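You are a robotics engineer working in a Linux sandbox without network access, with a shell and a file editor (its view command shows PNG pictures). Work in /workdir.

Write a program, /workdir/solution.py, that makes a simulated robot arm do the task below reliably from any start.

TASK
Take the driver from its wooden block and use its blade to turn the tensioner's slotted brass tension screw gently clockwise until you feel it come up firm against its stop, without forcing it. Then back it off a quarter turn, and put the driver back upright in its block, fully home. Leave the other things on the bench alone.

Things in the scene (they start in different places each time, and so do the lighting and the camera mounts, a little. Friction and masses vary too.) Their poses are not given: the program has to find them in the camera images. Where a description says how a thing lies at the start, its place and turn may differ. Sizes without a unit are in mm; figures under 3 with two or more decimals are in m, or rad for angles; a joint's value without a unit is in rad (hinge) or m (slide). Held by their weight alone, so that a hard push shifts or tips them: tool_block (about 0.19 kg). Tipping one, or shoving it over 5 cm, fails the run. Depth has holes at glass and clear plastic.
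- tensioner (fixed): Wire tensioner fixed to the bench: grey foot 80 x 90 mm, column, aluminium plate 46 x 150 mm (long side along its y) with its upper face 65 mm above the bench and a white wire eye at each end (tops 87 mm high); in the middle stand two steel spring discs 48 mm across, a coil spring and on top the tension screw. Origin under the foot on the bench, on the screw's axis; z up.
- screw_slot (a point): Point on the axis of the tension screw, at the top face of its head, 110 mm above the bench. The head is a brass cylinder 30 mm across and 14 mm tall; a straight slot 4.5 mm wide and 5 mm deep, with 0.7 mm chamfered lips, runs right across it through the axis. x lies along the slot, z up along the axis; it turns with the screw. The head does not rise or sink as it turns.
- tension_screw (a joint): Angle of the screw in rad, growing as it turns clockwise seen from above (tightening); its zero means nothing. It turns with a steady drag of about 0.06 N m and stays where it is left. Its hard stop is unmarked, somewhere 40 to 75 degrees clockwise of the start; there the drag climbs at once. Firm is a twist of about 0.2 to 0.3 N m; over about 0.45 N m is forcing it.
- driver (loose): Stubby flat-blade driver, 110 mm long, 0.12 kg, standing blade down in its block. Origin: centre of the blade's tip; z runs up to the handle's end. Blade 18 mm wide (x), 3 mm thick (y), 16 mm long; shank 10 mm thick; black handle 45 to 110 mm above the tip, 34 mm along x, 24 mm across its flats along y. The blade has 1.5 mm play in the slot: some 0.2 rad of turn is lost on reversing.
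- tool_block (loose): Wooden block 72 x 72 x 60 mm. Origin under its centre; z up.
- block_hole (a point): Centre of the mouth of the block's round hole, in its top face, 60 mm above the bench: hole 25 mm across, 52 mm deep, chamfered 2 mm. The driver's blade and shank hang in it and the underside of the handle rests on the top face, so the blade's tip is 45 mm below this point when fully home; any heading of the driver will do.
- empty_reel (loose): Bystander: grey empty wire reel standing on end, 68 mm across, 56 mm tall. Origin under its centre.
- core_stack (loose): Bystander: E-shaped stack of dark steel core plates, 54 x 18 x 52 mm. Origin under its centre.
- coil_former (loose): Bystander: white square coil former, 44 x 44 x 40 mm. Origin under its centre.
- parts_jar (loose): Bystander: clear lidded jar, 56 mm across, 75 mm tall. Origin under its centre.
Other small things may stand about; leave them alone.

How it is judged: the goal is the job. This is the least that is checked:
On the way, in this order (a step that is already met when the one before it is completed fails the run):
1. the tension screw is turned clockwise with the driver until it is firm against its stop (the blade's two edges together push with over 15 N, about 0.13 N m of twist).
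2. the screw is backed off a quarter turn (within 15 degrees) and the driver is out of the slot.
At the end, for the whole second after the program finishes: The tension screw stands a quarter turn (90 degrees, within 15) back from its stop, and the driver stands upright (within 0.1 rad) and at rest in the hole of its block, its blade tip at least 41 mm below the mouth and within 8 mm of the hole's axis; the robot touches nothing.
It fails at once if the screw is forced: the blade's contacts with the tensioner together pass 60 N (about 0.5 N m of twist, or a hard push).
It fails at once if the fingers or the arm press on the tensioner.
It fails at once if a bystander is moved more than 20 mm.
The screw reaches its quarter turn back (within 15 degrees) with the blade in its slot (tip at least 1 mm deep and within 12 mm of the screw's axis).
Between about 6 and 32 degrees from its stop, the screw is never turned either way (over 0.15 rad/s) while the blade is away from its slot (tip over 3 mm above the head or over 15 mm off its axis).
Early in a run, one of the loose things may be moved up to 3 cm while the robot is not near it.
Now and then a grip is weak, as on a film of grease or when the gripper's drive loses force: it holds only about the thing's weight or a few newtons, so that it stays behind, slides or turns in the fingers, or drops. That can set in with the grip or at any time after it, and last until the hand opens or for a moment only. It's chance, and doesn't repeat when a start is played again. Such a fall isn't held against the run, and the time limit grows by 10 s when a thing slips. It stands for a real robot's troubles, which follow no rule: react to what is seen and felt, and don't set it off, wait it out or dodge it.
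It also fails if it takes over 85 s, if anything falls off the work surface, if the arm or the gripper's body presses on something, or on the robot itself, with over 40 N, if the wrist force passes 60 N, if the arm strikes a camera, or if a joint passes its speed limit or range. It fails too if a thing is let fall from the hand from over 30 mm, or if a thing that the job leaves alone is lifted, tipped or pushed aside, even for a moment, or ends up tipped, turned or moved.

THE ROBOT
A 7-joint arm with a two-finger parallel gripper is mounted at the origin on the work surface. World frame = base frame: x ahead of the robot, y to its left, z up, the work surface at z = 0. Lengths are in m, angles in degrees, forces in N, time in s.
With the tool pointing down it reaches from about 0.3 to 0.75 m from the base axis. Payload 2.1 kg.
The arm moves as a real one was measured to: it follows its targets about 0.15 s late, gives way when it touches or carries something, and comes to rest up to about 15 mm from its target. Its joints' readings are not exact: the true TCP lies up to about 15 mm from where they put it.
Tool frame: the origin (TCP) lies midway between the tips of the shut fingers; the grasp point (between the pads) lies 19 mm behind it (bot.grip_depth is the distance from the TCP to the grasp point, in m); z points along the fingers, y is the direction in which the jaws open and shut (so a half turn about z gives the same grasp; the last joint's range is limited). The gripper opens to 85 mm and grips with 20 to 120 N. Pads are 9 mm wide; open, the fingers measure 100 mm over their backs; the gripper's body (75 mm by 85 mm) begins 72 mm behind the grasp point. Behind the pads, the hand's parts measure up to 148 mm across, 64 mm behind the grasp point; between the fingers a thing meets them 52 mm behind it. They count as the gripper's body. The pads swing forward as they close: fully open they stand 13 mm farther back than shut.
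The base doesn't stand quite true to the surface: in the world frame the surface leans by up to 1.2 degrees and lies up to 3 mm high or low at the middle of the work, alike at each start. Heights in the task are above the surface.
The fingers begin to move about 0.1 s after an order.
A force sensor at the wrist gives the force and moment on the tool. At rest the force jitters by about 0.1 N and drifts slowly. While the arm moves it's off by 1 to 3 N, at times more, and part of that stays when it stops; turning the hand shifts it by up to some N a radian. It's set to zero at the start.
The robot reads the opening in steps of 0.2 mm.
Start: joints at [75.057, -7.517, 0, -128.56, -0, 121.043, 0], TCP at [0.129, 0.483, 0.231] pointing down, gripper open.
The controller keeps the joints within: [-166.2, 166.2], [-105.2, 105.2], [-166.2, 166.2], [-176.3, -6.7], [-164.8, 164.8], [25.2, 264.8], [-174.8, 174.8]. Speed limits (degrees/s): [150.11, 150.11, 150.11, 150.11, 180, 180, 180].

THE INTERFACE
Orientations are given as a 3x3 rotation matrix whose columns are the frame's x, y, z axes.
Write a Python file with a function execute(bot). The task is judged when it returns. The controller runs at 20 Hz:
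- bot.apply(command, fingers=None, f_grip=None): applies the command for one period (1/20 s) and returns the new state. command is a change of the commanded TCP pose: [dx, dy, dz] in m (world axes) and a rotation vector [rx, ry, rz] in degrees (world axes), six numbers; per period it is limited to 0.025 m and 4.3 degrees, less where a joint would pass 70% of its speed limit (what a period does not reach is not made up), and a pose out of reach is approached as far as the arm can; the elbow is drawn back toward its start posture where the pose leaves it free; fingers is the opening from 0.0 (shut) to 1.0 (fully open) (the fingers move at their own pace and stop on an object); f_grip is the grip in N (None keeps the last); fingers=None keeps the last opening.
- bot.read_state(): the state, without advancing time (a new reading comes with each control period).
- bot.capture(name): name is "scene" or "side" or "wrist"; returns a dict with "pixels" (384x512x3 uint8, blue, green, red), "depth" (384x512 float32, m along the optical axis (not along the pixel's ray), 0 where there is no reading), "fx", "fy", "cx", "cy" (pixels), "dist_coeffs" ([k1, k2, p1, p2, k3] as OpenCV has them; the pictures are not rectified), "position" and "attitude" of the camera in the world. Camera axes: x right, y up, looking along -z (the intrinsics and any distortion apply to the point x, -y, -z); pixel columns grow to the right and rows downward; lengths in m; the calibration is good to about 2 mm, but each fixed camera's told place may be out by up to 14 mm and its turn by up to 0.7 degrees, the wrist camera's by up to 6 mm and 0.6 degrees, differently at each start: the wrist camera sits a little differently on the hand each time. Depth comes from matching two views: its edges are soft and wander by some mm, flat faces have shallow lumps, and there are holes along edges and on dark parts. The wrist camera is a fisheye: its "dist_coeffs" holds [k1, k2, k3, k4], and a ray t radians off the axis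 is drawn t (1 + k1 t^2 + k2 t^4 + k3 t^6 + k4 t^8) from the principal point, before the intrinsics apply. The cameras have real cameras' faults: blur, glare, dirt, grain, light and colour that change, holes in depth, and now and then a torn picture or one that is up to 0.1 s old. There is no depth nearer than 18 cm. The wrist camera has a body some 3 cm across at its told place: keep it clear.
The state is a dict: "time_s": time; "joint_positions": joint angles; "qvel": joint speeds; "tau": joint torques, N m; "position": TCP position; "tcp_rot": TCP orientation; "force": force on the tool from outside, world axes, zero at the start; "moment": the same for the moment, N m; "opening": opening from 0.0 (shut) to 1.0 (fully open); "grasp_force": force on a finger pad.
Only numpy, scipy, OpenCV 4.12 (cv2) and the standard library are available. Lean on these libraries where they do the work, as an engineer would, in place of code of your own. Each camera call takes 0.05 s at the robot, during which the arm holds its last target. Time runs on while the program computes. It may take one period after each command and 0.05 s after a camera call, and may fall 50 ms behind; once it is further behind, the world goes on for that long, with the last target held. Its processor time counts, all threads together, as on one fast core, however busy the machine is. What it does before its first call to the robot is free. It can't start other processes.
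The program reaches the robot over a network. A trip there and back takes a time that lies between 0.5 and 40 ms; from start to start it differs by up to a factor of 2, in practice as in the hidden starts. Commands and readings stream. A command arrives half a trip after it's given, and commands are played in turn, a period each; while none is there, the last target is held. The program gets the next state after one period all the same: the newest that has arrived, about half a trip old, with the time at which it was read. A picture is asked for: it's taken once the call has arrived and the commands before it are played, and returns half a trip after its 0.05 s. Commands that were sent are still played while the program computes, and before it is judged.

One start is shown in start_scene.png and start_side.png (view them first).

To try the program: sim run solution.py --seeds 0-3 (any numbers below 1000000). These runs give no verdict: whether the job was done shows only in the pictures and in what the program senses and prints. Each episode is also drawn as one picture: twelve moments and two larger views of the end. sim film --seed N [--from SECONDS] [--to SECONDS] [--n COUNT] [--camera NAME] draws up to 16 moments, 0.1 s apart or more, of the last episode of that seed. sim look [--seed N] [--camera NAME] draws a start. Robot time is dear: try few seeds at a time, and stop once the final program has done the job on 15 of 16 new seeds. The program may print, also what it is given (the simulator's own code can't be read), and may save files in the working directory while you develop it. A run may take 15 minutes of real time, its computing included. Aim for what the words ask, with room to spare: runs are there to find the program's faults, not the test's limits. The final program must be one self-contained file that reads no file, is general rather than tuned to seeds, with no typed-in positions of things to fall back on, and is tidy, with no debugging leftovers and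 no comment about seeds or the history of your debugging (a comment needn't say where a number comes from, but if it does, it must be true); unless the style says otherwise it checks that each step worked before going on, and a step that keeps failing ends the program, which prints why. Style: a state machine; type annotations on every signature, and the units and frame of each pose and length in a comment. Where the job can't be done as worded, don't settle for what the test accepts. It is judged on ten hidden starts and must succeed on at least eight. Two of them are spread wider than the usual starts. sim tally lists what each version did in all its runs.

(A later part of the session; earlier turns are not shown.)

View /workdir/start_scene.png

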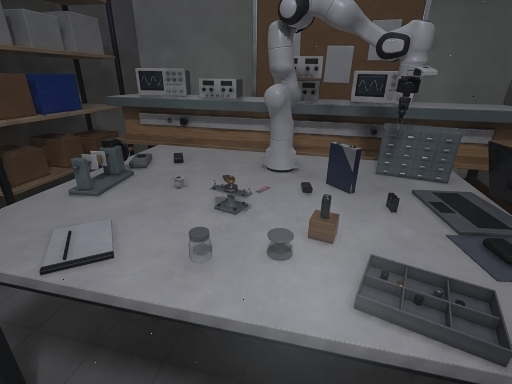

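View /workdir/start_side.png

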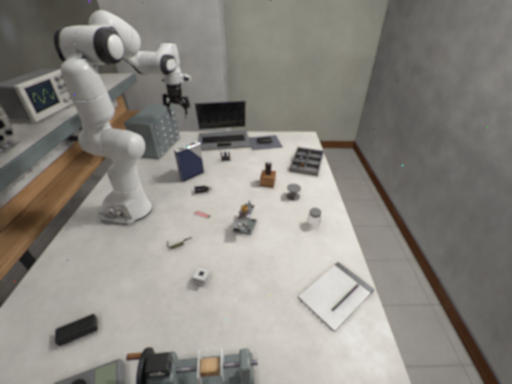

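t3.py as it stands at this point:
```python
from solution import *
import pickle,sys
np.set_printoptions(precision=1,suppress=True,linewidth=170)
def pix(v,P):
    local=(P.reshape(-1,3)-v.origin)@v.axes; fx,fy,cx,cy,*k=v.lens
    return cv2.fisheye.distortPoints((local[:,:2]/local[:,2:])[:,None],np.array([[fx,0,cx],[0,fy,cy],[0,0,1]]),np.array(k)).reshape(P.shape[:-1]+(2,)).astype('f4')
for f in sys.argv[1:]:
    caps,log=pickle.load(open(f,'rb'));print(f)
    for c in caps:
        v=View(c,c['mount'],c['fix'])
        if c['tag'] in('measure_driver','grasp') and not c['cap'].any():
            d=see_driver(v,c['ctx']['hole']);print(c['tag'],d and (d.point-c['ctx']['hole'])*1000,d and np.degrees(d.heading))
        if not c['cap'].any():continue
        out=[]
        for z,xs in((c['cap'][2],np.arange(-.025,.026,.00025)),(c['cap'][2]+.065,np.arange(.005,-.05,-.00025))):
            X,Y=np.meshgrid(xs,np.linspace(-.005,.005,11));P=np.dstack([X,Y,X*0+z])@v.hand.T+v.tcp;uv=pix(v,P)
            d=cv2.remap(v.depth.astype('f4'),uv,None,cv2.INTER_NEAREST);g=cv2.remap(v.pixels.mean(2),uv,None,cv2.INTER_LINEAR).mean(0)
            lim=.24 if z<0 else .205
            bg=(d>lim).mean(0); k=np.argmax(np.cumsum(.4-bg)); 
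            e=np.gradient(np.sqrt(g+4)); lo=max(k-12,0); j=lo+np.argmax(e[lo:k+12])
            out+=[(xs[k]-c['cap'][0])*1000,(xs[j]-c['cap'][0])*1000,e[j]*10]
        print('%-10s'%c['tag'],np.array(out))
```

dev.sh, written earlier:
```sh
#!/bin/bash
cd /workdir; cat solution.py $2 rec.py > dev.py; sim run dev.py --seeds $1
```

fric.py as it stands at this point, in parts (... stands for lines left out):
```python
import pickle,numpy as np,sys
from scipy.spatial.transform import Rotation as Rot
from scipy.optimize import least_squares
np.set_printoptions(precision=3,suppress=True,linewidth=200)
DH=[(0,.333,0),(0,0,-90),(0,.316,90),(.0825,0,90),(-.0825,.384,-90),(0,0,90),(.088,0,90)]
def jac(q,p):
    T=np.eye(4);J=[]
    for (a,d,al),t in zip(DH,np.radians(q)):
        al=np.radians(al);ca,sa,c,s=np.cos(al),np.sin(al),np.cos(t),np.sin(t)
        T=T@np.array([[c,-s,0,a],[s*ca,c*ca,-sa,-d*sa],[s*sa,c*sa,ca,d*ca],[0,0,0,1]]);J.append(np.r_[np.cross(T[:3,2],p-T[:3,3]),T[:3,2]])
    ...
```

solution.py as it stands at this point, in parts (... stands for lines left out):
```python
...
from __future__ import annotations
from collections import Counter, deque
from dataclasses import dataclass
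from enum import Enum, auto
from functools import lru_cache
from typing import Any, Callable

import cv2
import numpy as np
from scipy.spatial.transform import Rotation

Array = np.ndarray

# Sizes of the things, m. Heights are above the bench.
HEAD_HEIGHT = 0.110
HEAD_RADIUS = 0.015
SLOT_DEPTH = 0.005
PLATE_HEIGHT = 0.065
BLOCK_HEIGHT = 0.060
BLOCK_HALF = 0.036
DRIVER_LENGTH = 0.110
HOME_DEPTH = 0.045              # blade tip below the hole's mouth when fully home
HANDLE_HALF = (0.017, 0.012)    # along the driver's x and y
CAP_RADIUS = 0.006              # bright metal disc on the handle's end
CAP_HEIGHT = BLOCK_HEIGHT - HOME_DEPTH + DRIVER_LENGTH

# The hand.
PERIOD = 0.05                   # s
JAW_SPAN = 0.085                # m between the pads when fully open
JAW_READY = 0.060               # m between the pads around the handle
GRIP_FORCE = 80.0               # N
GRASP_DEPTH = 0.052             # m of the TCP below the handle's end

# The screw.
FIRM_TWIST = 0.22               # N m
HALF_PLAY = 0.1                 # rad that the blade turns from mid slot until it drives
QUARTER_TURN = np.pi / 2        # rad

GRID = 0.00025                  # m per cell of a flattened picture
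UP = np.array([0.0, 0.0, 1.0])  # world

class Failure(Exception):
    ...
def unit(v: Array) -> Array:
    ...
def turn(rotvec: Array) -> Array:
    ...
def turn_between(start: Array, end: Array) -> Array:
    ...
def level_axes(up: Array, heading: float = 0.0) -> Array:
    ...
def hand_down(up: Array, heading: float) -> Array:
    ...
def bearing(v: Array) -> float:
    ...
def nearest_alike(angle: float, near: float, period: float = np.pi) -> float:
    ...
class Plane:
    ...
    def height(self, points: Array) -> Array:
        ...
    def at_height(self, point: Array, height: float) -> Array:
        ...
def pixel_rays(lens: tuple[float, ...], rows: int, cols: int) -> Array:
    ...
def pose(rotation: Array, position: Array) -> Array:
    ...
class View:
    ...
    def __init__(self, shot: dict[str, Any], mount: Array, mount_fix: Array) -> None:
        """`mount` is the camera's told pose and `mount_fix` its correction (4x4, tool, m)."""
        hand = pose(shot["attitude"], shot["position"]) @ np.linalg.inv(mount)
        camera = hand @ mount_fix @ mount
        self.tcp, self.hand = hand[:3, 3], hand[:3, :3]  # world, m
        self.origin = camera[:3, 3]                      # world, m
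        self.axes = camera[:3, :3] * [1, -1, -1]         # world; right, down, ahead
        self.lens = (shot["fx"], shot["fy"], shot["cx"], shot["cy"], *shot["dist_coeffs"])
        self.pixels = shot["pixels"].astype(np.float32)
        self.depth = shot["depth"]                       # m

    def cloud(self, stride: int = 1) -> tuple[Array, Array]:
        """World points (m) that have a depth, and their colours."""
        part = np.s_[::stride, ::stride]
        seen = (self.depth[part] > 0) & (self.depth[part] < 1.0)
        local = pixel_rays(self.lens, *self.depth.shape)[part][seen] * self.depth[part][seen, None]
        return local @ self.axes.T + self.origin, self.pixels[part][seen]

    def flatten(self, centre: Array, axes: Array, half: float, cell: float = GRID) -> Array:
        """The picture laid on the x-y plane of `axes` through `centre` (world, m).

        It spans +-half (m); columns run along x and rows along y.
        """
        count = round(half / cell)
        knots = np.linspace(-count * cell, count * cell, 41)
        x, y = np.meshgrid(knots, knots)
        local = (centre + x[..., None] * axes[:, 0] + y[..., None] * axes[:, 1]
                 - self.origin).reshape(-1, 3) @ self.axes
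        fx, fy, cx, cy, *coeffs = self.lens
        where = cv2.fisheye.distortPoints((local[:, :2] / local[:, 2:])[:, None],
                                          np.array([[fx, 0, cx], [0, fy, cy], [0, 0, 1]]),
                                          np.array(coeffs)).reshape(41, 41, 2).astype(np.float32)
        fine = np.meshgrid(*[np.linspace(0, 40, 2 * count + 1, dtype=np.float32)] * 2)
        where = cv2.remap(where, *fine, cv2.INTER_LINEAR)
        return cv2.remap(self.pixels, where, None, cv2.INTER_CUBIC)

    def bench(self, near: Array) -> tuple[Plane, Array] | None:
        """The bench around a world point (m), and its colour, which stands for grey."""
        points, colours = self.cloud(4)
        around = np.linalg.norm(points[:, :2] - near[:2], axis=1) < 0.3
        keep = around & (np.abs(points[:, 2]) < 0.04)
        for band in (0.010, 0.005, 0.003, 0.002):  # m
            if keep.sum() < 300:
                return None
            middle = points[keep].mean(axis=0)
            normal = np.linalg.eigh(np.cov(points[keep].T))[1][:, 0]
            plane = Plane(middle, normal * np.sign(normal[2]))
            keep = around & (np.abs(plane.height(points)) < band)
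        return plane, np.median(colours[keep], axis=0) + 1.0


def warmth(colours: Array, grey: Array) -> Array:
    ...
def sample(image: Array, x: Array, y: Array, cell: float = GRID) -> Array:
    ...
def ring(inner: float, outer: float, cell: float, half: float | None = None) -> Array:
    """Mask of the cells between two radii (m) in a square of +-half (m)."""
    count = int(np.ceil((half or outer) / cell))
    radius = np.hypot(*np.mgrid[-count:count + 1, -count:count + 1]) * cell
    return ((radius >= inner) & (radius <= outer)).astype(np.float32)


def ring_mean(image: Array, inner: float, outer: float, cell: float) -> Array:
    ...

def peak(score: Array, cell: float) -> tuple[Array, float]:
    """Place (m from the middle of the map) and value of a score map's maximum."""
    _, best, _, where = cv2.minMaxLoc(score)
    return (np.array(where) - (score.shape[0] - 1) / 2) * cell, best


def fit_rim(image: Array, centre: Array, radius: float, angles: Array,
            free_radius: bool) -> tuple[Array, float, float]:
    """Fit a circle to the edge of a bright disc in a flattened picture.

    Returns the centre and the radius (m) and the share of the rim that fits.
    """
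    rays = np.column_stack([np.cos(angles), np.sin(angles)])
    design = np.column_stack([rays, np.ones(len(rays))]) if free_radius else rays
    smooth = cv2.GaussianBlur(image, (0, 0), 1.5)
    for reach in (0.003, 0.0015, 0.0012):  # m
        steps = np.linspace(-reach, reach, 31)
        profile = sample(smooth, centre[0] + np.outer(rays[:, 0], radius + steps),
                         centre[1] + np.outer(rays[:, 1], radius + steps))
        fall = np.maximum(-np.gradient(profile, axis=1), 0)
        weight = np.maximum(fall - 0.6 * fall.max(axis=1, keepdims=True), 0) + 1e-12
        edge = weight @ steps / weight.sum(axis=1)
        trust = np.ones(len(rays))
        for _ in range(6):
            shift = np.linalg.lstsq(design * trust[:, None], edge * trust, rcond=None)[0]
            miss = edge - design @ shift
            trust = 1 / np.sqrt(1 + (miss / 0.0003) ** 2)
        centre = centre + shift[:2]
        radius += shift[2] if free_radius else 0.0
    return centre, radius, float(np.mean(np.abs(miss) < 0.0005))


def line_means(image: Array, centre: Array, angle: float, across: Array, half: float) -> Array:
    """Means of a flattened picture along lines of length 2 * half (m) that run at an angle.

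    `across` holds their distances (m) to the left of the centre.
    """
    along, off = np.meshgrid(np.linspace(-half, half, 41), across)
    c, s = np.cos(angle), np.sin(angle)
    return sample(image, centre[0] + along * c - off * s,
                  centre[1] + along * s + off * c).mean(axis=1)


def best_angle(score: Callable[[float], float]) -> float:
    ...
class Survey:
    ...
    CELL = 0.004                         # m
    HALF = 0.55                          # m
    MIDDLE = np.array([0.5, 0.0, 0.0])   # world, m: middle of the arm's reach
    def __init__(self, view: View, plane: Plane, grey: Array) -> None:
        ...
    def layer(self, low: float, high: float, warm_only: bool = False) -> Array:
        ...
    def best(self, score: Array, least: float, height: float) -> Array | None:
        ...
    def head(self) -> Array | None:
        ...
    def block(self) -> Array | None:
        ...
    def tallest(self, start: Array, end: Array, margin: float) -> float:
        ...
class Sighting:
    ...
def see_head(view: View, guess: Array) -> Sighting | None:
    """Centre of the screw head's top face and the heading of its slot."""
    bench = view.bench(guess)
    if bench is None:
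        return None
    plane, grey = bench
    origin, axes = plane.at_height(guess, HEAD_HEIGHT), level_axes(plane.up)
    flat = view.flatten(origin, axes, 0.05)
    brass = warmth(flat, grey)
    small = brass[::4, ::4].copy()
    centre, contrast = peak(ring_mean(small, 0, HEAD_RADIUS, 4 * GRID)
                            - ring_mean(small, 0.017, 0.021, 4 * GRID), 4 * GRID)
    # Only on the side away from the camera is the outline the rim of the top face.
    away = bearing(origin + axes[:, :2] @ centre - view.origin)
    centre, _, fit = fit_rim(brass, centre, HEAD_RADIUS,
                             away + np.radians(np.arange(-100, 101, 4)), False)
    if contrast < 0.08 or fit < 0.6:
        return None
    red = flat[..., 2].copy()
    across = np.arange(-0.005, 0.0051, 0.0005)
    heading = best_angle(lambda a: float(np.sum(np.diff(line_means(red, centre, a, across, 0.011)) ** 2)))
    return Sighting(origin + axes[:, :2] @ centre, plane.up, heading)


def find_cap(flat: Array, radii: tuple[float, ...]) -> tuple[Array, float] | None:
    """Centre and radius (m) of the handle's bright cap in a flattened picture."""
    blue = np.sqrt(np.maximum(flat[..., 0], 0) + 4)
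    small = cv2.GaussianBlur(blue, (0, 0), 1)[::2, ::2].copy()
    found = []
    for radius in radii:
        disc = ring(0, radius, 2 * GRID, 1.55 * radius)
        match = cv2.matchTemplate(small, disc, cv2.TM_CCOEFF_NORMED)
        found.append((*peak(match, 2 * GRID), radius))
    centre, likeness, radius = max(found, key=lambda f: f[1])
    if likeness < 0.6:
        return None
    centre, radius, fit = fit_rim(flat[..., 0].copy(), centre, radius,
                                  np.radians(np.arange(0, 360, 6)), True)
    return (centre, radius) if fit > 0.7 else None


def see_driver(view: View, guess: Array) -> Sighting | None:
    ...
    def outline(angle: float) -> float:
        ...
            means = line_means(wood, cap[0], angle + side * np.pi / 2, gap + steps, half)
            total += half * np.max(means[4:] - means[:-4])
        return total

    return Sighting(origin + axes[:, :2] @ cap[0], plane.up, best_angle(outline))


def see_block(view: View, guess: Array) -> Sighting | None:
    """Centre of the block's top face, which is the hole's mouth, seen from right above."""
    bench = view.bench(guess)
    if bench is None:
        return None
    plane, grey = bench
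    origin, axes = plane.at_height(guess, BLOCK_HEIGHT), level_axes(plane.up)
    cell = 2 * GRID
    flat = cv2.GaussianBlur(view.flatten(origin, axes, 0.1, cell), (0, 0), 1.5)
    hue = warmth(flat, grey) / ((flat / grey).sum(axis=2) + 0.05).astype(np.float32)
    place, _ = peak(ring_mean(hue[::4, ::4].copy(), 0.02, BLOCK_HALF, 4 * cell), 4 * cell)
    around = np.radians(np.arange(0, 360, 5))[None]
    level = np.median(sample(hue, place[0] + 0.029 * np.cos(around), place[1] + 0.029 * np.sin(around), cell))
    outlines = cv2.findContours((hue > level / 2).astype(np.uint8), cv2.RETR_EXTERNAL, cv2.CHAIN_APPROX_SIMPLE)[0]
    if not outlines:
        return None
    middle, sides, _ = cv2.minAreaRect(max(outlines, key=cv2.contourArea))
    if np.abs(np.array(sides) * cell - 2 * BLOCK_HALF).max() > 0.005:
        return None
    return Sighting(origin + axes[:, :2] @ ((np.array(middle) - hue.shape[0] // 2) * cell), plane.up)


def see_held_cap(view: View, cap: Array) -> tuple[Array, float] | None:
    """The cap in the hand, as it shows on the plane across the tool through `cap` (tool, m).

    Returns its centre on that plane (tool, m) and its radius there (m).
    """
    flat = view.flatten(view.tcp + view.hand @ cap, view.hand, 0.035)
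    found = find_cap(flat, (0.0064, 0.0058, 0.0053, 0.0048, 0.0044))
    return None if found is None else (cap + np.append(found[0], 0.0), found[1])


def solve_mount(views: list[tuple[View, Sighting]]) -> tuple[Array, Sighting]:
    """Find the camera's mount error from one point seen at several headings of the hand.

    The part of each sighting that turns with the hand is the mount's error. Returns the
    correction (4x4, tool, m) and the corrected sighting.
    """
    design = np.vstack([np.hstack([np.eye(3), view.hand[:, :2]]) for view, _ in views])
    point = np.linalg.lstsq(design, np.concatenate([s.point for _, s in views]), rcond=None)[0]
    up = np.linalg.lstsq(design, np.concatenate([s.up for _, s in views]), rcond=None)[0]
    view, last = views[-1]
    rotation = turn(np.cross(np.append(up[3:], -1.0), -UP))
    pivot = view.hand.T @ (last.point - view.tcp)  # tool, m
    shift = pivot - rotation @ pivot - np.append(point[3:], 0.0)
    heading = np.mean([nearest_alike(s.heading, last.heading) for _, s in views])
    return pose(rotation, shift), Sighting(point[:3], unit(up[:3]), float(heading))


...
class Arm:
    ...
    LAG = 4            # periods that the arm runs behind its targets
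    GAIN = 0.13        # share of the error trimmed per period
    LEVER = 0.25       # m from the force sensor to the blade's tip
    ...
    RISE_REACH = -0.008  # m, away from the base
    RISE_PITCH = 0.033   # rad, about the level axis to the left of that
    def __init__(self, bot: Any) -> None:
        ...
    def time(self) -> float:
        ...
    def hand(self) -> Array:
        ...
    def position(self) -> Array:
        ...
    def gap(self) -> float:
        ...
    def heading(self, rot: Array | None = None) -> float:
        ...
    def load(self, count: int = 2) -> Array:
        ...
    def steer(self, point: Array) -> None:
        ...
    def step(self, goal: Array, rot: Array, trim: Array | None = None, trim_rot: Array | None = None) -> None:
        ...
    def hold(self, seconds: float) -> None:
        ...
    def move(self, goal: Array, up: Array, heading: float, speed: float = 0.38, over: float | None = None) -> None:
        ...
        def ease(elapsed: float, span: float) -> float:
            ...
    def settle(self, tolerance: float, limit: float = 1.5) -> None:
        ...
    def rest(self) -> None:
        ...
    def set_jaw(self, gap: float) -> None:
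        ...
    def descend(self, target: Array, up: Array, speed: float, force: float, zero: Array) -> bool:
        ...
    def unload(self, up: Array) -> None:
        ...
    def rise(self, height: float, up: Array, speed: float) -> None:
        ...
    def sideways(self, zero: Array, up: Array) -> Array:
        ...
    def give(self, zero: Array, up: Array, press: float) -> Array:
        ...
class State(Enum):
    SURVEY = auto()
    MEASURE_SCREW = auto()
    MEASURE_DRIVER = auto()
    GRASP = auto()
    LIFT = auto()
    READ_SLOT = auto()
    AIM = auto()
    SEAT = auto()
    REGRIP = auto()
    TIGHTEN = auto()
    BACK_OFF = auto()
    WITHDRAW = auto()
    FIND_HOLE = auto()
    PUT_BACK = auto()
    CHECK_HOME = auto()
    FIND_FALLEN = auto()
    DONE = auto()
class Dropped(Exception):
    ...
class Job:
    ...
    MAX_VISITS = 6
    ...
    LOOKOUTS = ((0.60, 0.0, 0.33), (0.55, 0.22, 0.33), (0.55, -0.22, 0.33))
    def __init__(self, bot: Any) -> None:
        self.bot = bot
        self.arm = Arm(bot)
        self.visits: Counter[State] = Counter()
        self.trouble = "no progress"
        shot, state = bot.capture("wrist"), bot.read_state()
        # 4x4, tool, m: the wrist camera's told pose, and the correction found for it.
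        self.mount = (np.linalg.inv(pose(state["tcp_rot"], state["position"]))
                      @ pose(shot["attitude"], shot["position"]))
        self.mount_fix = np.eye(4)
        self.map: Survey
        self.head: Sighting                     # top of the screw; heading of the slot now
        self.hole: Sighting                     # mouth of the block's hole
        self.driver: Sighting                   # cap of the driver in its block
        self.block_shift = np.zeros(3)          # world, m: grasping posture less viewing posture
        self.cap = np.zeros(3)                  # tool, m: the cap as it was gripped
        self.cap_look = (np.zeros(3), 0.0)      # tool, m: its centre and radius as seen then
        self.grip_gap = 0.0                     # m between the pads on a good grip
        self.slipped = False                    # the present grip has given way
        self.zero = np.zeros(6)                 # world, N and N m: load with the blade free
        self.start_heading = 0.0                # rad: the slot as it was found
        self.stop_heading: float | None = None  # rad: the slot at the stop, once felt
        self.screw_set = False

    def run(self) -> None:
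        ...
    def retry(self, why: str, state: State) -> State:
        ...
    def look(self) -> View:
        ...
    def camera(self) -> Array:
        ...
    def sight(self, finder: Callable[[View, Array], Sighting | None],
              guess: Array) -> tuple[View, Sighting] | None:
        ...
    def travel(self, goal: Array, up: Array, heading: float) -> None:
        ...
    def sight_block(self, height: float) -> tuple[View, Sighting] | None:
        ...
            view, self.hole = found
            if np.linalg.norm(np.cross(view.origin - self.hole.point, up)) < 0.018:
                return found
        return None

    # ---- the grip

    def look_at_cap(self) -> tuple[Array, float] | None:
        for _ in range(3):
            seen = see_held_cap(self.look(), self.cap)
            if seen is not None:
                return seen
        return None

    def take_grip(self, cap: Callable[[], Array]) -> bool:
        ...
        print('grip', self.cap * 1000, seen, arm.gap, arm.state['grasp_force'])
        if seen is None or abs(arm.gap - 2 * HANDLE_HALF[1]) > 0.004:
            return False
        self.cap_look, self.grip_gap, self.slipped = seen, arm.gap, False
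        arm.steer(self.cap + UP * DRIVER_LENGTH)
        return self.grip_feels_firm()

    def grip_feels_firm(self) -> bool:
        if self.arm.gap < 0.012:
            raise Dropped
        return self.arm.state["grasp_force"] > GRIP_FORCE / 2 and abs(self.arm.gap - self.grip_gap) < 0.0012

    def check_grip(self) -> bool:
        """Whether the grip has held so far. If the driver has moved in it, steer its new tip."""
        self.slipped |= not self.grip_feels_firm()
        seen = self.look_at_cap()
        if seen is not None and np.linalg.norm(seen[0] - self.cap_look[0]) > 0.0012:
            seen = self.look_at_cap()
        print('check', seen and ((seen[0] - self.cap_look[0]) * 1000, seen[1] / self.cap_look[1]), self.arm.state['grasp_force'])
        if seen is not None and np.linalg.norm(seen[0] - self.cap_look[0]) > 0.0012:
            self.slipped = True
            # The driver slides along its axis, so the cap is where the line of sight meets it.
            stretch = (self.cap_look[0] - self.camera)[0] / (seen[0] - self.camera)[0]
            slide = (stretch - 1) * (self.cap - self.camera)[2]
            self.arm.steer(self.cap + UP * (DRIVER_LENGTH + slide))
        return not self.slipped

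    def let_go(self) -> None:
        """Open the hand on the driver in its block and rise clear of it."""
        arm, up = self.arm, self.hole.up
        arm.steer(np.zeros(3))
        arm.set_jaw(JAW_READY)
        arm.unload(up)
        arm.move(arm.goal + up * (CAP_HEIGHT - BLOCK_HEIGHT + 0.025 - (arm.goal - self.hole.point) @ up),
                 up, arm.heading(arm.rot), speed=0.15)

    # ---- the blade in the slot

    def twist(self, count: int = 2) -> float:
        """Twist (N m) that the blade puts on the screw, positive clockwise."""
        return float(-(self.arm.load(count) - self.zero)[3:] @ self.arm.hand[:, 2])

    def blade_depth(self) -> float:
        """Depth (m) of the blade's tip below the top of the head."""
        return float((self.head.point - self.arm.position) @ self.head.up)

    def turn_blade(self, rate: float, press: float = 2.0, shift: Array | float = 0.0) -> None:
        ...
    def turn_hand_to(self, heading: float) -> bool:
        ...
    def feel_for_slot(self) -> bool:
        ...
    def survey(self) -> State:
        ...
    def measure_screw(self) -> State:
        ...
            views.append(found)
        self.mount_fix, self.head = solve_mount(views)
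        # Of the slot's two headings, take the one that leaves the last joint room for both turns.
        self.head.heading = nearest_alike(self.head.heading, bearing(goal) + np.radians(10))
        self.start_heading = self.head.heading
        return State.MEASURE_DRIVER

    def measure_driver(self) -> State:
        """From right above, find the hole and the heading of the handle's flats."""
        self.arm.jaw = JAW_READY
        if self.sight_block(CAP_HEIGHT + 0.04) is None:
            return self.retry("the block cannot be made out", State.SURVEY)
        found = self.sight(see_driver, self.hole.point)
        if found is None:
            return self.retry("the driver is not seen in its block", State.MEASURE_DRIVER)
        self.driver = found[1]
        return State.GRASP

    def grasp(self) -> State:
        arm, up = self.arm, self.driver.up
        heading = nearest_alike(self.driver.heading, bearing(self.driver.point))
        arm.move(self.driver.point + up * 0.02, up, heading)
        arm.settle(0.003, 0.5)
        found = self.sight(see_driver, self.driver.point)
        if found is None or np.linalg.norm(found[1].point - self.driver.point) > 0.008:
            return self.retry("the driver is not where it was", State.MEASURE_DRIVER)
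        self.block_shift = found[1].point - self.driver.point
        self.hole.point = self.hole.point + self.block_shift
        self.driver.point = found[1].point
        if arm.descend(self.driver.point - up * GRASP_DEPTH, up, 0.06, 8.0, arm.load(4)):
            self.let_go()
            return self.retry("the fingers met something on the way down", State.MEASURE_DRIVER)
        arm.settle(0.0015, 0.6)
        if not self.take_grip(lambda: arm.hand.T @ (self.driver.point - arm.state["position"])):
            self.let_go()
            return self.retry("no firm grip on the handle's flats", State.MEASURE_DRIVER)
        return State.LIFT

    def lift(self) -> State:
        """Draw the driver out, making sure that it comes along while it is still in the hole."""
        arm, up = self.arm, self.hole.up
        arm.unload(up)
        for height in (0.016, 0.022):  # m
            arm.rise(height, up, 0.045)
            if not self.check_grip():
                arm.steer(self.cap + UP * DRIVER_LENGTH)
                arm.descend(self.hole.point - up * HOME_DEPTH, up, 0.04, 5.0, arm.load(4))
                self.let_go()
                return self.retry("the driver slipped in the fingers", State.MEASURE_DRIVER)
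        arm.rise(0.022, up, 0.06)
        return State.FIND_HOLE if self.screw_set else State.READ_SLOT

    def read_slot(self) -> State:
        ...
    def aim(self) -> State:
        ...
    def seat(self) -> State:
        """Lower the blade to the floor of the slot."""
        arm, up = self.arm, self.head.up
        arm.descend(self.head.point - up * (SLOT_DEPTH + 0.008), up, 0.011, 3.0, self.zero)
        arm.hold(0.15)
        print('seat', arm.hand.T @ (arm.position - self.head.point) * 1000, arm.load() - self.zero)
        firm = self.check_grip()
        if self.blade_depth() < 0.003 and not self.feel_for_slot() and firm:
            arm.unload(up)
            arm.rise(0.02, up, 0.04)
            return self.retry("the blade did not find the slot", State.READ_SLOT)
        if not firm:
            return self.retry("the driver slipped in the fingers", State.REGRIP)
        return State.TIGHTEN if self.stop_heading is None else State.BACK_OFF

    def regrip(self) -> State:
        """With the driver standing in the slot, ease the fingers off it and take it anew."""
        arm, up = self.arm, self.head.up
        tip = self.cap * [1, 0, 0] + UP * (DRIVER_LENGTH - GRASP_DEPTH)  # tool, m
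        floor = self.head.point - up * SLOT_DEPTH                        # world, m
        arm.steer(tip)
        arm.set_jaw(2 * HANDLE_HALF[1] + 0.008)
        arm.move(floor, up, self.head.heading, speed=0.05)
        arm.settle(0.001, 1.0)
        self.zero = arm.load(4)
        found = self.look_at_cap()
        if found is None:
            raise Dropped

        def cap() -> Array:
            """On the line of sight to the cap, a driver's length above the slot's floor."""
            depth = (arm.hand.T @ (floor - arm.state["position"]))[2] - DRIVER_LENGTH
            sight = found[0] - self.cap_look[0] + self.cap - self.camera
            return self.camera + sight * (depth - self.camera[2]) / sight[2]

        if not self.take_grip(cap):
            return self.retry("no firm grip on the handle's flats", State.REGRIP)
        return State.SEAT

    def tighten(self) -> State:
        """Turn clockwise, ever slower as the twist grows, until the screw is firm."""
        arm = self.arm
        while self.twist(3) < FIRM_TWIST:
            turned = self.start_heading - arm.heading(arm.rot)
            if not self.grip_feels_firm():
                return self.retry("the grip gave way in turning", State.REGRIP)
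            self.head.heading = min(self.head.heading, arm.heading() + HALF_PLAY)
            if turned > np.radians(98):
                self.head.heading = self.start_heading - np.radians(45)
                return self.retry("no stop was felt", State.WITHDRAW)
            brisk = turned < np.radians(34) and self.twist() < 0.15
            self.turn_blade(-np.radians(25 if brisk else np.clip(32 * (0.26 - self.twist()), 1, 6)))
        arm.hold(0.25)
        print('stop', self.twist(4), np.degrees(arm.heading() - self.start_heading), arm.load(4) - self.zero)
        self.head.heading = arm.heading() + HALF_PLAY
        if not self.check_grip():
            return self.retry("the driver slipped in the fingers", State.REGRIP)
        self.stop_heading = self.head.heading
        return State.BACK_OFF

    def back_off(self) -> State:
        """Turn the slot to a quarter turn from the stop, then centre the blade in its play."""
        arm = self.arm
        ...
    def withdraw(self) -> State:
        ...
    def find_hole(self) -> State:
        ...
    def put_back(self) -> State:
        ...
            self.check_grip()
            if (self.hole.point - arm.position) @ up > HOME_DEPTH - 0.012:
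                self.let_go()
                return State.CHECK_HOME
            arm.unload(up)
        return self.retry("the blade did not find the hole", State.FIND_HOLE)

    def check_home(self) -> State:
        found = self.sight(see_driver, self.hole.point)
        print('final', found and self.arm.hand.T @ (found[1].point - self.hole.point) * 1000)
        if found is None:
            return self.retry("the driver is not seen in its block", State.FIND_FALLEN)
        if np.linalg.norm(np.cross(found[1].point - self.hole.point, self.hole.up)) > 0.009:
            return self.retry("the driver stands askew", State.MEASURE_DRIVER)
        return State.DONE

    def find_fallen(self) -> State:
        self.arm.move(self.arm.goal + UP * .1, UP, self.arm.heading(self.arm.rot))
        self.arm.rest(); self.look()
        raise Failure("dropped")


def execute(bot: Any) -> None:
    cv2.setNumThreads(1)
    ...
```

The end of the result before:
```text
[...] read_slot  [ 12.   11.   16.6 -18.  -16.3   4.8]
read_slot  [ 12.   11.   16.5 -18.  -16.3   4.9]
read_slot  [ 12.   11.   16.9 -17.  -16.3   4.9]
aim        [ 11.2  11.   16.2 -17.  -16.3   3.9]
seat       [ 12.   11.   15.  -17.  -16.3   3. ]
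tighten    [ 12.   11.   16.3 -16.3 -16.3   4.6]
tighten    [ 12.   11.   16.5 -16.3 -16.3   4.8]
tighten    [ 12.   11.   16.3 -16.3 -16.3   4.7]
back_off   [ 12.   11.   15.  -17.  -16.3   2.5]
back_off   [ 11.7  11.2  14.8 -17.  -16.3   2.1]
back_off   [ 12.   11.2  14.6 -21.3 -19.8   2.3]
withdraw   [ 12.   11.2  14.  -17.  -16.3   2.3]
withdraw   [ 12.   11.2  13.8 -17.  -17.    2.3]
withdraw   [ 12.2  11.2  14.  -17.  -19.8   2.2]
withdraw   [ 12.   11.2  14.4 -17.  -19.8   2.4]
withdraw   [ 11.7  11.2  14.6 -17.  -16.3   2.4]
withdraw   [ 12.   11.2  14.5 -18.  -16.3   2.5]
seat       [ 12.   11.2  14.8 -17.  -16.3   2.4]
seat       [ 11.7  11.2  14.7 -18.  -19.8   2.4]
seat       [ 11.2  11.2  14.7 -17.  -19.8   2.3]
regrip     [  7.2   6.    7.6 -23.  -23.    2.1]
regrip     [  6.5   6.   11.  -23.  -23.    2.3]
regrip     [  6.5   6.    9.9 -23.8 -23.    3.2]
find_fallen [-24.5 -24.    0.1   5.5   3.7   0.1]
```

```bash
cd /workdir; cat > ed.py <<'E'
s=open('solution.py').read()
def rep(a,b):
    global s
    assert s.count(a)==1,(s.count(a),a)
    s=s.replace(a,b)
def between(a,b,new):
    global s
    i=s.index(a); j=s.index(b,i); s=s[:i]+new+s[j:]
def save(): open('solution.py','w').write(s)
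E
cat > e1.py <<'E'
exec(open('ed.py').read())
between('    def flatten(','    def bench(','''    def project(self, points: Array) -> Array:
        """Pixels (column, row) at which world points (m) show."""
        local = (points.reshape(-1, 3) - self.origin) @ self.axes
        fx, fy, cx, cy, *coeffs = self.lens
        where = cv2.fisheye.distortPoints((local[:, :2] / local[:, 2:])[:, None],
                                          np.array([[fx, 0, cx], [0, fy, cy], [0, 0, 1]]), np.array(coeffs))
        return where.reshape(*points.shape[:-1], 2).astype(np.float32)

    def flatten(self, centre: Array, axes: Array, half: float, cell: float = GRID) -> tuple[Array, Array]:
        """Colour and depth (m) laid on the x-y plane of `axes` through `centre` (world, m).

        They span +-half (m); columns run along x and rows along y.
        """
        count = round(half / cell)
        x, y = np.meshgrid(*[np.linspace(-count * cell, count * cell, 41)] * 2)
        knots = self.project(centre + x[..., None] * axes[:, 0] + y[..., None] * axes[:, 1])
        fine = np.meshgrid(*[np.linspace(0, 40, 2 * count + 1, dtype=np.float32)] * 2)
        where = cv2.remap(knots, *fine, cv2.INTER_LINEAR)
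        return (cv2.remap(self.pixels, where, None, cv2.INTER_CUBIC),
                cv2.remap(self.depth, where, None, cv2.INTER_NEAREST))

    def depth_of(self, point: Array) -> float:
        """Depth (m) that a world point (m) would have in this view."""
        return float((point - self.origin) @ self.axes[:, 2])

''')
rep('self.depth = shot["depth"]                       # m','self.depth = shot["depth"].astype(np.float32)    # m')
rep("flat = view.flatten(origin, axes, 0.05)","flat, _ = view.flatten(origin, axes, 0.05)")
rep("view.flatten(origin, axes, 0.1, cell), (0, 0)","view.flatten(origin, axes, 0.1, cell)[0], (0, 0)")
between('def fit_rim(','def line_means','''def fit_rim(image: Array, centre: Array, radius: float, angles: Array) -> tuple[Array, float]:
    """Fit a circle of a radius (m) to the edge of a bright disc in a flattened picture.

    Returns the centre (m) and the share of the rim, tried at `angles`, that fits.
    """
    rays = np.column_stack([np.cos(angles), np.sin(angles)])
    smooth = cv2.GaussianBlur(image, (0, 0), 1.5)
    for reach in (0.003, 0.0015, 0.0012):  # m
        steps = np.linspace(-reach, reach, 31)
        profile = sample(smooth, centre[0] + np.outer(rays[:, 0], radius + steps),
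                         centre[1] + np.outer(rays[:, 1], radius + steps))
        fall = np.maximum(-np.gradient(profile, axis=1), 0)
        weight = np.maximum(fall - 0.6 * fall.max(axis=1, keepdims=True), 0) + 1e-12
        edge = weight @ steps / weight.sum(axis=1)
        trust = np.ones(len(rays))
        for _ in range(6):
            shift = np.linalg.lstsq(rays * trust[:, None], edge * trust, rcond=None)[0]
            miss = edge - rays @ shift
            trust = 1 / np.sqrt(1 + (miss / 0.0003) ** 2)
        centre = centre + shift
    return centre, float(np.mean(np.abs(miss) < 0.0006))


''')
rep('''    centre, _, fit = fit_rim(brass, centre, HEAD_RADIUS,
                             away + np.radians(np.arange(-100, 101, 4)), False)''','''    centre, fit = fit_rim(brass, centre, HEAD_RADIUS, away + np.radians(np.arange(-100, 101, 4)))''')
between('def find_cap(','def see_block','''def see_cap(view: View, guess: Array) -> Sighting | None:
    """Centre of the standing driver's bright cap, within some mm of the guess."""
    bench = view.bench(guess)
    if bench is None:
        return None
    origin, axes = bench[0].at_height(guess, CAP_HEIGHT), level_axes(bench[0].up)
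    blue = np.sqrt(np.maximum(view.flatten(origin, axes, 0.015)[0][..., 0], 0) + 4)
    centre, likeness = peak(cv2.matchTemplate(blue, ring(0, CAP_RADIUS, GRID, 0.009), cv2.TM_CCOEFF_NORMED), GRID)
    centre, fit = fit_rim(blue, centre, CAP_RADIUS, np.radians(np.arange(0, 360, 6)))
    return Sighting(origin + axes[:, :2] @ centre, bench[0].up) if likeness > 0.6 and fit > 0.6 else None


def see_driver(view: View, hole: Array) -> Sighting | None:
    """End of the handle that stands over the hole (world, m), and its heading, from right above."""
    bench = view.bench(hole)
    if bench is None:
        return None
    plane, grey = bench
    origin, axes = plane.at_height(hole, CAP_HEIGHT), level_axes(plane.up)
    flat, depth = view.flatten(origin, axes, 0.035)
    wood = np.sqrt(np.maximum(warmth(flat, grey), 0) + 0.02)
    high = (depth > 0) & (depth < view.depth_of(origin) + 0.025)
    # The black handle may have no depth; then it shows as a gap in the wood.
    handle = (high | (depth == 0)) & (wood < np.percentile(wood, 60)) & (ring(0, 0.027, GRID, 0.035) > 0)
    moments = cv2.moments(cv2.morphologyEx(handle.astype(np.uint8), cv2.MORPH_OPEN, ring(0, 0.005, GRID).astype(np.uint8)))
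    if moments["m00"] == 0:
        return None
    centre = (np.array([moments["m10"], moments["m01"]]) / moments["m00"] - flat.shape[0] // 2) * GRID
    cap = see_cap(view, origin + axes[:, :2] @ centre)
    if cap is not None:
        centre = (cap.point - origin) @ axes[:, :2]
    elif (high & handle).sum() * GRID ** 2 < 0.00015:
        return None
    steps = np.arange(-0.0025, 0.0026, GRID)

    def outline(angle: float) -> float:
        """How sharply the wood begins outside the handle's four sides."""
        total = 0.0
        for side in range(4):
            gap, half = (HANDLE_HALF[1], 0.010) if side % 2 == 0 else (HANDLE_HALF[0], 0.005)
            means = line_means(wood, centre, angle + side * np.pi / 2, gap + steps, half)
            total += half * np.max(means[4:] - means[:-4])
        return total

    return Sighting(origin + axes[:, :2] @ centre, plane.up, best_angle(outline))


''')
rep("count = int(np.ceil((half or outer) / cell))","count = round((half or outer) / cell)")
between('def see_held_cap','def solve_mount','''def held_edge(view: View, edge: Array, outward: int, behind: float) -> Array | None:
    """Where the held handle's outline crosses the line along tool x through `edge` (tool, m).

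    The background lies toward `outward` (+1 or -1) and over `behind` (m) beyond the edge.
    The depth picks the outline out and the colour places it. Returns a tool point (m).
    """
    across, along = np.meshgrid(np.linspace(-0.005, 0.005, 11), np.arange(-0.042, 0.0131, GRID) * outward,
                                indexing="ij")
    where = view.project((edge + np.dstack([along, across, 0 * along])) @ view.hand.T + view.tcp)
    limit = view.depth_of(view.tcp + view.hand @ edge) + behind
    background = (cv2.remap(view.depth, where, None, cv2.INTER_NEAREST) > limit).mean(axis=0)
    rough = int(np.argmax(np.cumsum(0.4 - background)))
    if rough < 12 or background[rough:rough + 16].mean() < 0.5:
        return None
    light = np.sqrt(cv2.remap(view.pixels, where, None, cv2.INTER_LINEAR).mean(axis=(0, 2)) + 4)
    rise = np.maximum(np.gradient(light)[rough - 12:rough + 8], 0)
    if rise.max() < 0.25:
        return None
    weight = np.maximum(rise - 0.5 * rise.max(), 0)
    return edge + [weight @ along[0, rough - 12:rough + 8] / weight.sum(), 0, 0]


''')
rep("CAP_HEIGHT = BLOCK","""# Corners of the handle that make its outline for the wrist camera: tool axes, from the cap.
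TOP_CORNER = np.array([0.0165, 0.0, 0.005])
LOW_CORNER = np.array([-0.016, 0.0, 0.065])
CAP_HEIGHT = BLOCK""")
rep("        self.cap_look = (np.zeros(3), 0.0)      # tool, m: its centre and radius as seen then\n","        self.corner = np.zeros(3)               # tool, m: the handle's top corner as seen then\n")
between('    def look_at_cap','    def grip_feels_firm','''    def corner_of_handle(self, corner: Array, outward: int, behind: float) -> Array | None:
        """The middle one of up to three sightings of a corner (tool, m); see `held_edge`."""
        seen = []
        for _ in range(3):
            found = held_edge(self.look(), corner, outward, behind)
            if found is not None and abs(found[0] - corner[0]) < SLIP_SHOWS:
                return found
            seen += [] if found is None else [found]
        return np.median(seen, axis=0) if len(seen) > 1 else None

    def take_grip(self, cap: Array) -> bool:
        """Close on the handle, whose cap is at a world point (m), and note how it sits."""
        arm = self.arm
        arm.set_jaw(0.0)
        self.cap = arm.hand.T @ (cap - arm.state["position"]) * [1, 0, 1]
        self.corner = self.cap + TOP_CORNER
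        seen = self.corner_of_handle(self.corner, 1, 0.09)
        print('grip', self.cap * 1000, seen is not None and (seen - self.corner) * 1000, arm.gap, arm.state['grasp_force'])
        if seen is not None:
            self.cap, self.corner = seen - TOP_CORNER, seen
        self.grip_gap, self.slipped = arm.gap, False
        arm.steer(self.cap + UP * DRIVER_LENGTH)
        return abs(arm.gap - 2 * HANDLE_HALF[1]) < 0.004 and self.grip_feels_firm()

''')
between('    def check_grip','    def let_go','''    def check_grip(self) -> bool:
        """Whether the grip has held so far. If the driver has moved in it, steer its new tip."""
        self.slipped |= not self.grip_feels_firm()
        top = self.corner_of_handle(self.corner, 1, 0.09)
        print('check', top is not None and round((top - self.corner)[0] * 1000, 1), round(self.arm.state['grasp_force']), end='; ')
        if top is None or not (self.slipped or abs(top[0] - self.corner[0]) > SLIP_SHOWS):
            return not self.slipped
        self.slipped = True
        sights = [(self.corner, top)]

        def moved(point: Array, slide: float, swing: float) -> Array:
            """A point of the driver (tool, m) after it slid (m) and swung (rad) between the pads."""
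            pads = -UP * self.bot.grip_depth
            return pads + turn(np.array([0, swing, 0])) @ (point + UP * slide - pads)

        def misfit(motion: Array) -> list[float]:
            """Distances (mm) of the corners from their lines of sight, and a pull toward no swing."""
            return [1000 * np.cross(moved(corner, *motion) - self.camera, unit(seen - self.camera))[1]
                    for corner, seen in sights] + [10 * motion[1]]

        motion = least_squares(misfit, np.zeros(2), x_scale=[0.01, 0.1]).x
        low = self.corner_of_handle(moved(self.cap + LOW_CORNER, *motion), -1, 0.022)
        if low is not None:
            sights.append((self.cap + LOW_CORNER, low))
            motion = least_squares(misfit, motion, x_scale=[0.01, 0.1]).x
        print('SLIP', self.arm.time, motion, low is not None)
        self.arm.steer(moved(self.cap + UP * DRIVER_LENGTH, *motion))
        return False

''')
rep("from scipy.spatial","from scipy.optimize import least_squares\nfrom scipy.spatial")
rep("\n# The screw.","SLIP_SHOWS = 0.0015             # m that the handle's outline must shift to count as a slip\n\n# The screw.")
between("        arm.settle(0.003, 0.5)\n        found = self.sight(see_driver","        if arm.descend(self.driver.point","""        arm.settle(0.003, 0.5)
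        found = self.sight(see_cap, self.driver.point)
        self.block_shift = np.zeros(3) if found is None else found[1].point - self.driver.point
        print('shift', self.block_shift * 1000)
        self.hole.point = self.hole.point + self.block_shift
        self.driver.point = self.driver.point + self.block_shift
""")
rep('self.take_grip(lambda: arm.hand.T @ (self.driver.point - arm.state["position"]))','self.take_grip(self.driver.point)')
between("    def regrip(","    def tighten(",'''    def regrip(self) -> State:
        """With the driver standing on the screw, ease the fingers off it and take it anew."""
        arm, up = self.arm, self.head.up
        self.check_grip()
        tip = self.head.point - up * (SLOT_DEPTH if self.blade_depth() > SLOT_DEPTH / 2 else 0.0)  # world, m
        arm.steer(UP * (DRIVER_LENGTH - GRASP_DEPTH))
        arm.set_jaw(2 * HANDLE_HALF[1] + 0.007)
        arm.move(tip, up, self.head.heading, speed=0.05)
        arm.settle(0.001, 1.0)
        self.zero = arm.load(4) - np.append(UP * DRIVER_WEIGHT, np.zeros(3))
        if not self.take_grip(tip + up * DRIVER_LENGTH):
            return self.retry("no firm grip on the handle's flats", State.REGRIP)
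        return State.SEAT

''')
rep("DRIVER_LENGTH = 0.110\n","DRIVER_LENGTH = 0.110\nDRIVER_WEIGHT = 1.2             # N\n")
between("        firm = self.check_grip()\n        if self.blade","        return State.TIGHTEN if",'''        if not self.check_grip():
            return self.retry("the driver slipped in the fingers", State.REGRIP)
        if self.blade_depth() < 0.003:
            found = self.feel_for_slot()
            if not self.check_grip():
                return self.retry("the driver slipped in the fingers", State.REGRIP)
            if not found:
                return self.retry("the blade did not find the slot", State.WITHDRAW)
''')
between("    def check_home(","    def find_fallen(",'''    def check_home(self) -> State:
        if self.sight_block(CAP_HEIGHT + 0.04) is None:
            return self.retry("the block cannot be made out", State.CHECK_HOME)
        found = self.sight(see_driver, self.hole.point)
        print('final', found and self.arm.hand.T @ (found[1].point - self.hole.point) * 1000)
        if found is None:
            return self.retry("the driver is not seen in its block", State.FIND_FALLEN)
        if np.linalg.norm(np.cross(found[1].point - self.hole.point, self.hole.up)) > 0.007:
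            return self.retry("the driver stands askew", State.MEASURE_DRIVER)
        return State.DONE

''')
save()
E
python3 e1.py; cat > t3.py <<'E'
from solution import *
import pickle,sys
np.set_printoptions(precision=1,suppress=True,linewidth=170)
import solution
for f in sys.argv[1:]:
    caps,log=pickle.load(open(f,'rb'));print(f)
    for c in caps:
        v=View(c,c['mount'],c['fix'])
        if c['tag'] in('measure_driver',):
            d=see_driver(v,c['ctx']['hole']);sc=solution.see_cap;solution.see_cap=lambda *a:None;e=see_driver(v,c['ctx']['hole']);solution.see_cap=sc
            print(c['tag'],*[d and ((d.point-c['ctx']['hole'])*1000,round(np.degrees(d.heading),1)) for d in(d,e)])
        if c['tag']=='find_hole':print('empty',see_driver(v,c['ctx']['hole']),end=' ')
        if not c['cap'].any():continue
        o=[(lambda e:None if e is None else round(float(e[0]-c['cap'][0]-k[0])*1000,1))(held_edge(v,c['cap']+k,s,b)) for k,s,b in((TOP_CORNER,1,.09),(LOW_CORNER,-1,.022))]
        print(c['tag'][:4],o,end=' ')
E
python3 t3.py data/r71805.pkl data/r97176.pkl data/r95026.pkl
```

```text
data/r71805.pkl
measure_driver (array([-7.7, -2.6, 64.4]), np.float64(139.3)) (array([-7.7, -2.7, 64.4]), np.float64(139.3))
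measure_driver (array([-7.7, -2.6, 64.4]), np.float64(139.5)) (array([-7.8, -2.5, 64.4]), np.float64(139.4))
measure_driver (array([-0.4,  1.8, 65. ]), np.float64(139.3)) (array([-0.4,  1.8, 65. ]), np.float64(139.3))
measure_driver (array([-0.5,  1.8, 65. ]), np.float64(139.4)) (array([-0.5,  2.1, 65. ]), np.float64(139.4))
gras [-0.6, None] lift [-0.7, None] lift [-0.5, None] read [-0.4, 0.4] read [-0.4, 0.4] read [-0.4, 0.4] aim [-0.5, 0.4] seat [-0.5, 0.4] tigh [-0.5, 0.4] back [-0.4, 0.4] with [-0.4, 0.4] read [-0.5, 0.4] read [-0.5, 0.4] read [-0.5, 0.4] empty None find [-0.5, 0.4] empty None find [-0.5, 0.4] put_ [-0.5, 0.4] put_ [-0.5, None] put_ [-0.6, None] chec [None, None] chec [None, None] data/r97176.pkl
measure_driver (array([-6.3, -0.3, 61.7]), np.float64(147.2)) (array([-6. , -0.2, 61.7]), np.float64(147.4))
measure_driver (array([-6.3, -0.3, 61.8]), np.float64(146.9)) (array([-5.9, -0.2, 61.8]), np.float64(147.0))
measure_driver (array([-1.3,  2.1, 64.9]), np.float64(147.1)) (array([-1.1,  2.2, 64.9]), np.float64(147.1))
measure_driver (array([-1.3,  2.1, 65. ]), np.float64(147.0)) (array([-1.,  2., 65.]), np.float64(147.1))
gras [-1.0, None] lift [-1.0, None] lift [-0.9, None] read [-1.1, 0.2] read [-1.0, 0.2] read [-1.0, 0.2] aim [-0.9, None] seat [-0.8, None] tigh [-1.0, None] back [-0.9, None] with [-1.0, None] read [-1.0, 0.3] read [-1.0, 0.3] read [-1.0, 0.3] empty None find [-0.8, 0.2] empty None find [-0.8, 0.2] put_ [-0.8, 0.2] put_ [-0.8, None] put_ [-1.1, None] chec [-40.0, -5.9] chec [None, -5.9] data/r95026.pkl
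measure_driver (array([-3.1,  5.2, 68.9]), np.float64(139.0)) (array([-2.8,  4.5, 68.9]), np.float64(138.9))
measure_driver (array([-3.1,  5.2, 68.9]), np.float64(139.1)) (array([-2.8,  4.7, 68.9]), np.float64(139.0))
measure_driver (array([-0.5,  3.1, 65. ]), np.float64(139.1)) (array([-0.1,  2.6, 65. ]), np.float64(139.2))
measure_driver (array([-0.5,  3.1, 65. ]), np.float64(139.1)) (array([-0.2,  2.5, 65. ]), np.float64(139.1))
gras [-1.7, None] lift [-1.7, None] lift [-1.7, None] read [-1.7, -0.7] read [-1.7, -0.7] read [-1.7, -0.7] aim [-1.7, -0.8] seat [-1.7, -0.7] tigh [-1.7, -0.3] tigh [-1.7, -0.3] tigh [-1.7, -0.3] back [-1.7, None] back [-1.7, None] back [-1.7, None] with [-1.7, None] with [-1.7, None] with [-1.7, None] with [-1.7, None] with [-1.7, None] with [-1.7, None] seat [-1.7, None] seat [-1.7, None] seat [-1.7, None] regr [-7.1, None] regr [-7.1, None] regr [-7.1, -7.1] find [None, None]
```

```bash
cd /workdir; ./dev.sh 3; ./dev.sh 5-9
```

```text
seed 3: ran (47.68 s, 0.37 s of it while the program computed)
  peaks (forces smoothed over 0.04 s; joint_speed as a share of its limit): {'wrist_N': 9.04, 'joint_speed': 0.44}
  printed:
    shift [-0.3992  0.1189  0.4484]
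    grip [ -0.9143   0.     -51.1623] [-1.7006  0.      0.    ] 0.02230503512880562 78.18170624246704
    check 0.0 78; check 0.1 78; check 0.5 78; slot [-93.3619 -93.6918] [1.0601 0.2212 0.1844]
    check 0.6 78; seat [ 0.1449 -0.953   5.1803] [-0.7557  0.3635  4.8582  0.0837  0.2658  0.0047]
    check 0.6 79; stop 0.2530170113356318 -61.384391954776135 [-0.4314  0.5894  1.9555 -0.0087  0.0831  0.2518]
    check 0.6 79; check 0.6 79; check 0.5 79; check 0.5 79; slot [-59.2344 -57.0832] [1.0354 0.8807 0.1215]
    check -0.1 78; check -0.1 78; home [ 0.1766  0.3153 45.1291]
    check -0.2 79; final [  1.8996   2.4483 -65.0055]
    DONE
    survey@0.0 measure_screw@3.3 measure_driver@8.2 grasp@10.9 lift@14.8 read_slot@16.6 aim@19.2 seat@21.9 tighten@23.8 back_off@30.4 withdraw@33.7 read_slot@34.5 find_hole@35.8 put_back@38.6 check_home@44.5
    fix [ 0.7197 -0.9892 -0.0241] [ 0.2403 -0.1951  0.    ]
    /workdir/data/r77443.pkl
seed 3 drawn, picture: /workdir/pics/film_8_3.png
1 run
seed 5: ran (54.88 s, 0.63 s of it while the program computed)
  peaks (forces smoothed over 0.04 s; joint_speed as a share of its limit): {'wrist_N': 8.66, 'joint_speed': 0.44}
  printed:
    shift [-0.4851 -0.6141  0.5754]
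    grip [ -0.5596   0.     -51.2352] [-1.5632  0.      0.    ] 0.022057201405152223 78.91232866953942
    check -0.0 79; check -0.0 79; check -0.0 79; slot [-91.3483 -91.3949] [0.6765 0.5661 0.2426]
    check -0.0 79; seat [ 0.547  -0.8422  5.0923] [-0.7237  0.4904  4.4352  0.1021  0.1803  0.011 ]
    check -0.0 79; stop 0.23817208945367946 -79.28738082696638 [-1.9646  0.4184  1.9611  0.0581  0.1836  0.2364]
    check -0.0 79; check -0.0 79; check -0.0 79; check -0.0 79; slot [-75.1518 -75.1356] [1.1352 0.4696 0.1923]
    check -0.0 79; check -0.1 79; home [ 0.0065  0.0436 45.1484]
    check -0.1 79; final [  0.3098   2.6007 -65.0081]
    DONE
    survey@0.0 measure_screw@3.2 measure_driver@8.6 grasp@12.3 lift@17.3 read_slot@19.1 aim@22.4 seat@25.1 tighten@27.0 back_off@36.8 withdraw@40.1 read_slot@40.9 find_hole@42.1 put_back@45.7 check_home@51.6
    fix [4.633  0.6622 0.0016] [-0.0635 -0.0011  0.    ]
    /workdir/data/r95042.pkl
seed 6: ran (52.04 s, 0.3 s of it while the program computed)
  peaks (forces smoothed over 0.04 s; joint_speed as a share of its limit): {'wrist_N': 6.23, 'joint_speed': 0.44}
  printed:
    shift [-0.3111 -0.1699  0.1134]
    grip [ -0.8453   0.     -51.0953] [-1.6427  0.      0.    ] 0.022057201405152223 78.28041467410003
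    check -0.1 79; check 0.1 79; check 0.3 79; slot [81.8354 81.1684] [-0.7242  0.9482 -0.2943]
    check 0.3 79; seat [0.2917 0.4668 5.0527] [-0.3681 -0.2311  2.6994 -0.0593  0.1711  0.0047]
    check 0.4 79; stop 0.25282590635746927 -66.90873833719982 [ 0.6234 -1.9182  2.5372 -0.0703  0.2321  0.2521]
    check 0.1 79; check -0.1 79; check -0.4 79; check -0.4 79; slot [110.5473 112.1596] [-0.1816 -0.0045 -0.5303]
    check 0.3 79; check 0.0 79; home [ 0.0253  0.0817 45.0047]
    check -0.0 79; final [  0.8059   2.648  -64.9882]
    DONE
    survey@0.0 measure_screw@3.2 measure_driver@8.3 grasp@11.5 lift@15.7 read_slot@17.5 aim@21.3 seat@24.0 tighten@25.7 back_off@34.0 withdraw@37.3 read_slot@38.1 find_hole@39.0 put_back@42.9 check_home@48.8
    fix [0.4862 0.7218 0.0086] [ 0.1911 -0.2012  0.    ]
    /workdir/data/r44764.pkl
seed 7: ran (49.86 s, 0.36 s of it while the program computed)
  peaks (forces smoothed over 0.04 s; joint_speed as a share of its limit): {'wrist_N': 5.65, 'joint_speed': 0.65}
  printed:
    shift [-0.073   0.7206  0.6174]
    grip [ -0.7015   0.     -51.7274] [-1.4716  0.      0.    ] 0.022057201405152223 78.27506452656053
    check -0.0 78; check 0.0 78; check -0.1 78; slot [72.5708 72.4111] [-0.1457  0.2601 -0.3785]
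    check -0.0 78; seat [0.1964 0.4551 4.9086] [-1.0385  0.3828  4.3105  0.0466  0.3108  0.0008]
    check -0.0 79; stop 0.2553146695447626 -67.05600424800093 [-0.599  -1.0354  2.2483  0.0182  0.0805  0.255 ]
    check -0.1 79; check 0.2 79; check 0.2 78; check 0.2 79; slot [101.0349 103.4281] [-0.9709 -0.1301 -0.4246]
    check -0.6 78; check -0.1 78; home [ 0.2068  0.1225 45.1886]
    check -0.1 79; final [  2.3526   3.28   -64.973 ]
    DONE
    survey@0.0 measure_screw@3.3 measure_driver@8.5 grasp@11.4 lift@15.4 read_slot@17.0 aim@19.7 seat@22.5 tighten@24.5 back_off@32.2 withdraw@35.4 read_slot@36.2 find_hole@37.4 put_back@40.3 check_home@46.5
    fix [ 0.1491 -2.837   0.0172] [-0.1138 -0.3566  0.    ]
    /workdir/data/r29972.pkl
seed 8: ran (52.13 s, 0.39 s of it while the program computed)
  peaks (forces smoothed over 0.04 s; joint_speed as a share of its limit): {'wrist_N': 5.79, 'joint_speed': 0.44}
  printed:
    shift [-0.1574 -0.4767  0.2758]
    grip [ -1.3119   0.     -51.746 ] [-1.3981  0.      0.    ] 0.022057201405152223 78.26212550025957
    check -0.1 79; check 0.1 79; check 0.1 79; slot [105.5632 105.0685] [-0.323   0.4176 -0.5312]
    check 0.2 79; seat [0.1659 0.3873 5.0358] [-0.8705 -0.4196  4.777  -0.1838  0.3154 -0.0159]
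    check 0.3 79; stop 0.25709323861438504 -68.57455377370005 [-2.5848  1.804   1.8537  0.0419  0.1222  0.258 ]
    check 0.1 79; check -0.4 79; check -0.4 79; check 0.1 79; slot [132.4771 133.1163] [ 0.0332  0.1998 -0.7579]
    check 0.4 79; check 0.4 79; home [-0.3182  0.1438 45.2465]
    check 0.1 80; final [  1.6274   2.969  -64.9721]
    DONE
    survey@0.0 measure_screw@3.3 measure_driver@8.5 grasp@12.0 lift@15.8 read_slot@17.5 aim@21.2 seat@24.0 tighten@25.8 back_off@33.8 withdraw@37.0 read_slot@37.8 find_hole@38.8 put_back@42.9 check_home@48.8
    fix [-0.7431 -2.916   0.0102] [-0.3188 -0.0822  0.    ]
    /workdir/data/r94901.pkl
seed 9: ran (49.8 s, 0.17 s of it while the program computed)
  peaks (forces smoothed over 0.04 s; joint_speed as a share of its limit): {'wrist_N': 6.46, 'joint_speed': 0.44}
  printed:
    shift [-0.0739  0.4158  0.4967]
    grip [ -0.8812   0.     -50.9543] [-0.9194  0.      0.    ] 0.02230503512880562 78.2296950743995
    check -0.1 78; check 0.1 78; check 0.0 78; slot [-65.2543 -64.9173] [0.9766 0.4757 0.3793]
    check 0.1 78; seat [ 0.3253 -0.1958  5.1836] [-0.364   0.3719  4.1162  0.0834  0.267  -0.0105]
    check 0.0 79; stop 0.2575875009768693 -78.48243902610663 [ 0.4078  1.073   1.9117 -0.2333  0.1292  0.2522]
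    check 0.2 79; check 0.0 79; check -0.0 78; check 0.1 78; slot [-48.2414 -46.2566] [1.0603 0.4608 0.4189]
    check -0.0 78; check 0.2 78; home [ 0.0652  0.3284 45.1577]
    check 0.0 79; final [  1.1541   2.3955 -64.9868]
    DONE
    survey@0.0 measure_screw@3.3 measure_driver@8.4 grasp@10.7 lift@14.7 read_slot@16.4 aim@18.9 seat@21.6 tighten@23.6 back_off@32.9 withdraw@36.2 read_slot@37.0 find_hole@38.3 put_back@40.6 check_home@46.6
    fix [0.5686 1.608  0.0253] [-0.1138  0.3605  0.    ]
    /workdir/data/r27128.pkl
seed 5 drawn, picture: /workdir/pics/film_13_5.png
seed 6 drawn, picture: /workdir/pics/film_13_6.png
seed 7 drawn, picture: /workdir/pics/film_13_7.png
seed 8 drawn, picture: /workdir/pics/film_13_8.png
seed 9 drawn, picture: /workdir/pics/film_13_9.png
5 run
```

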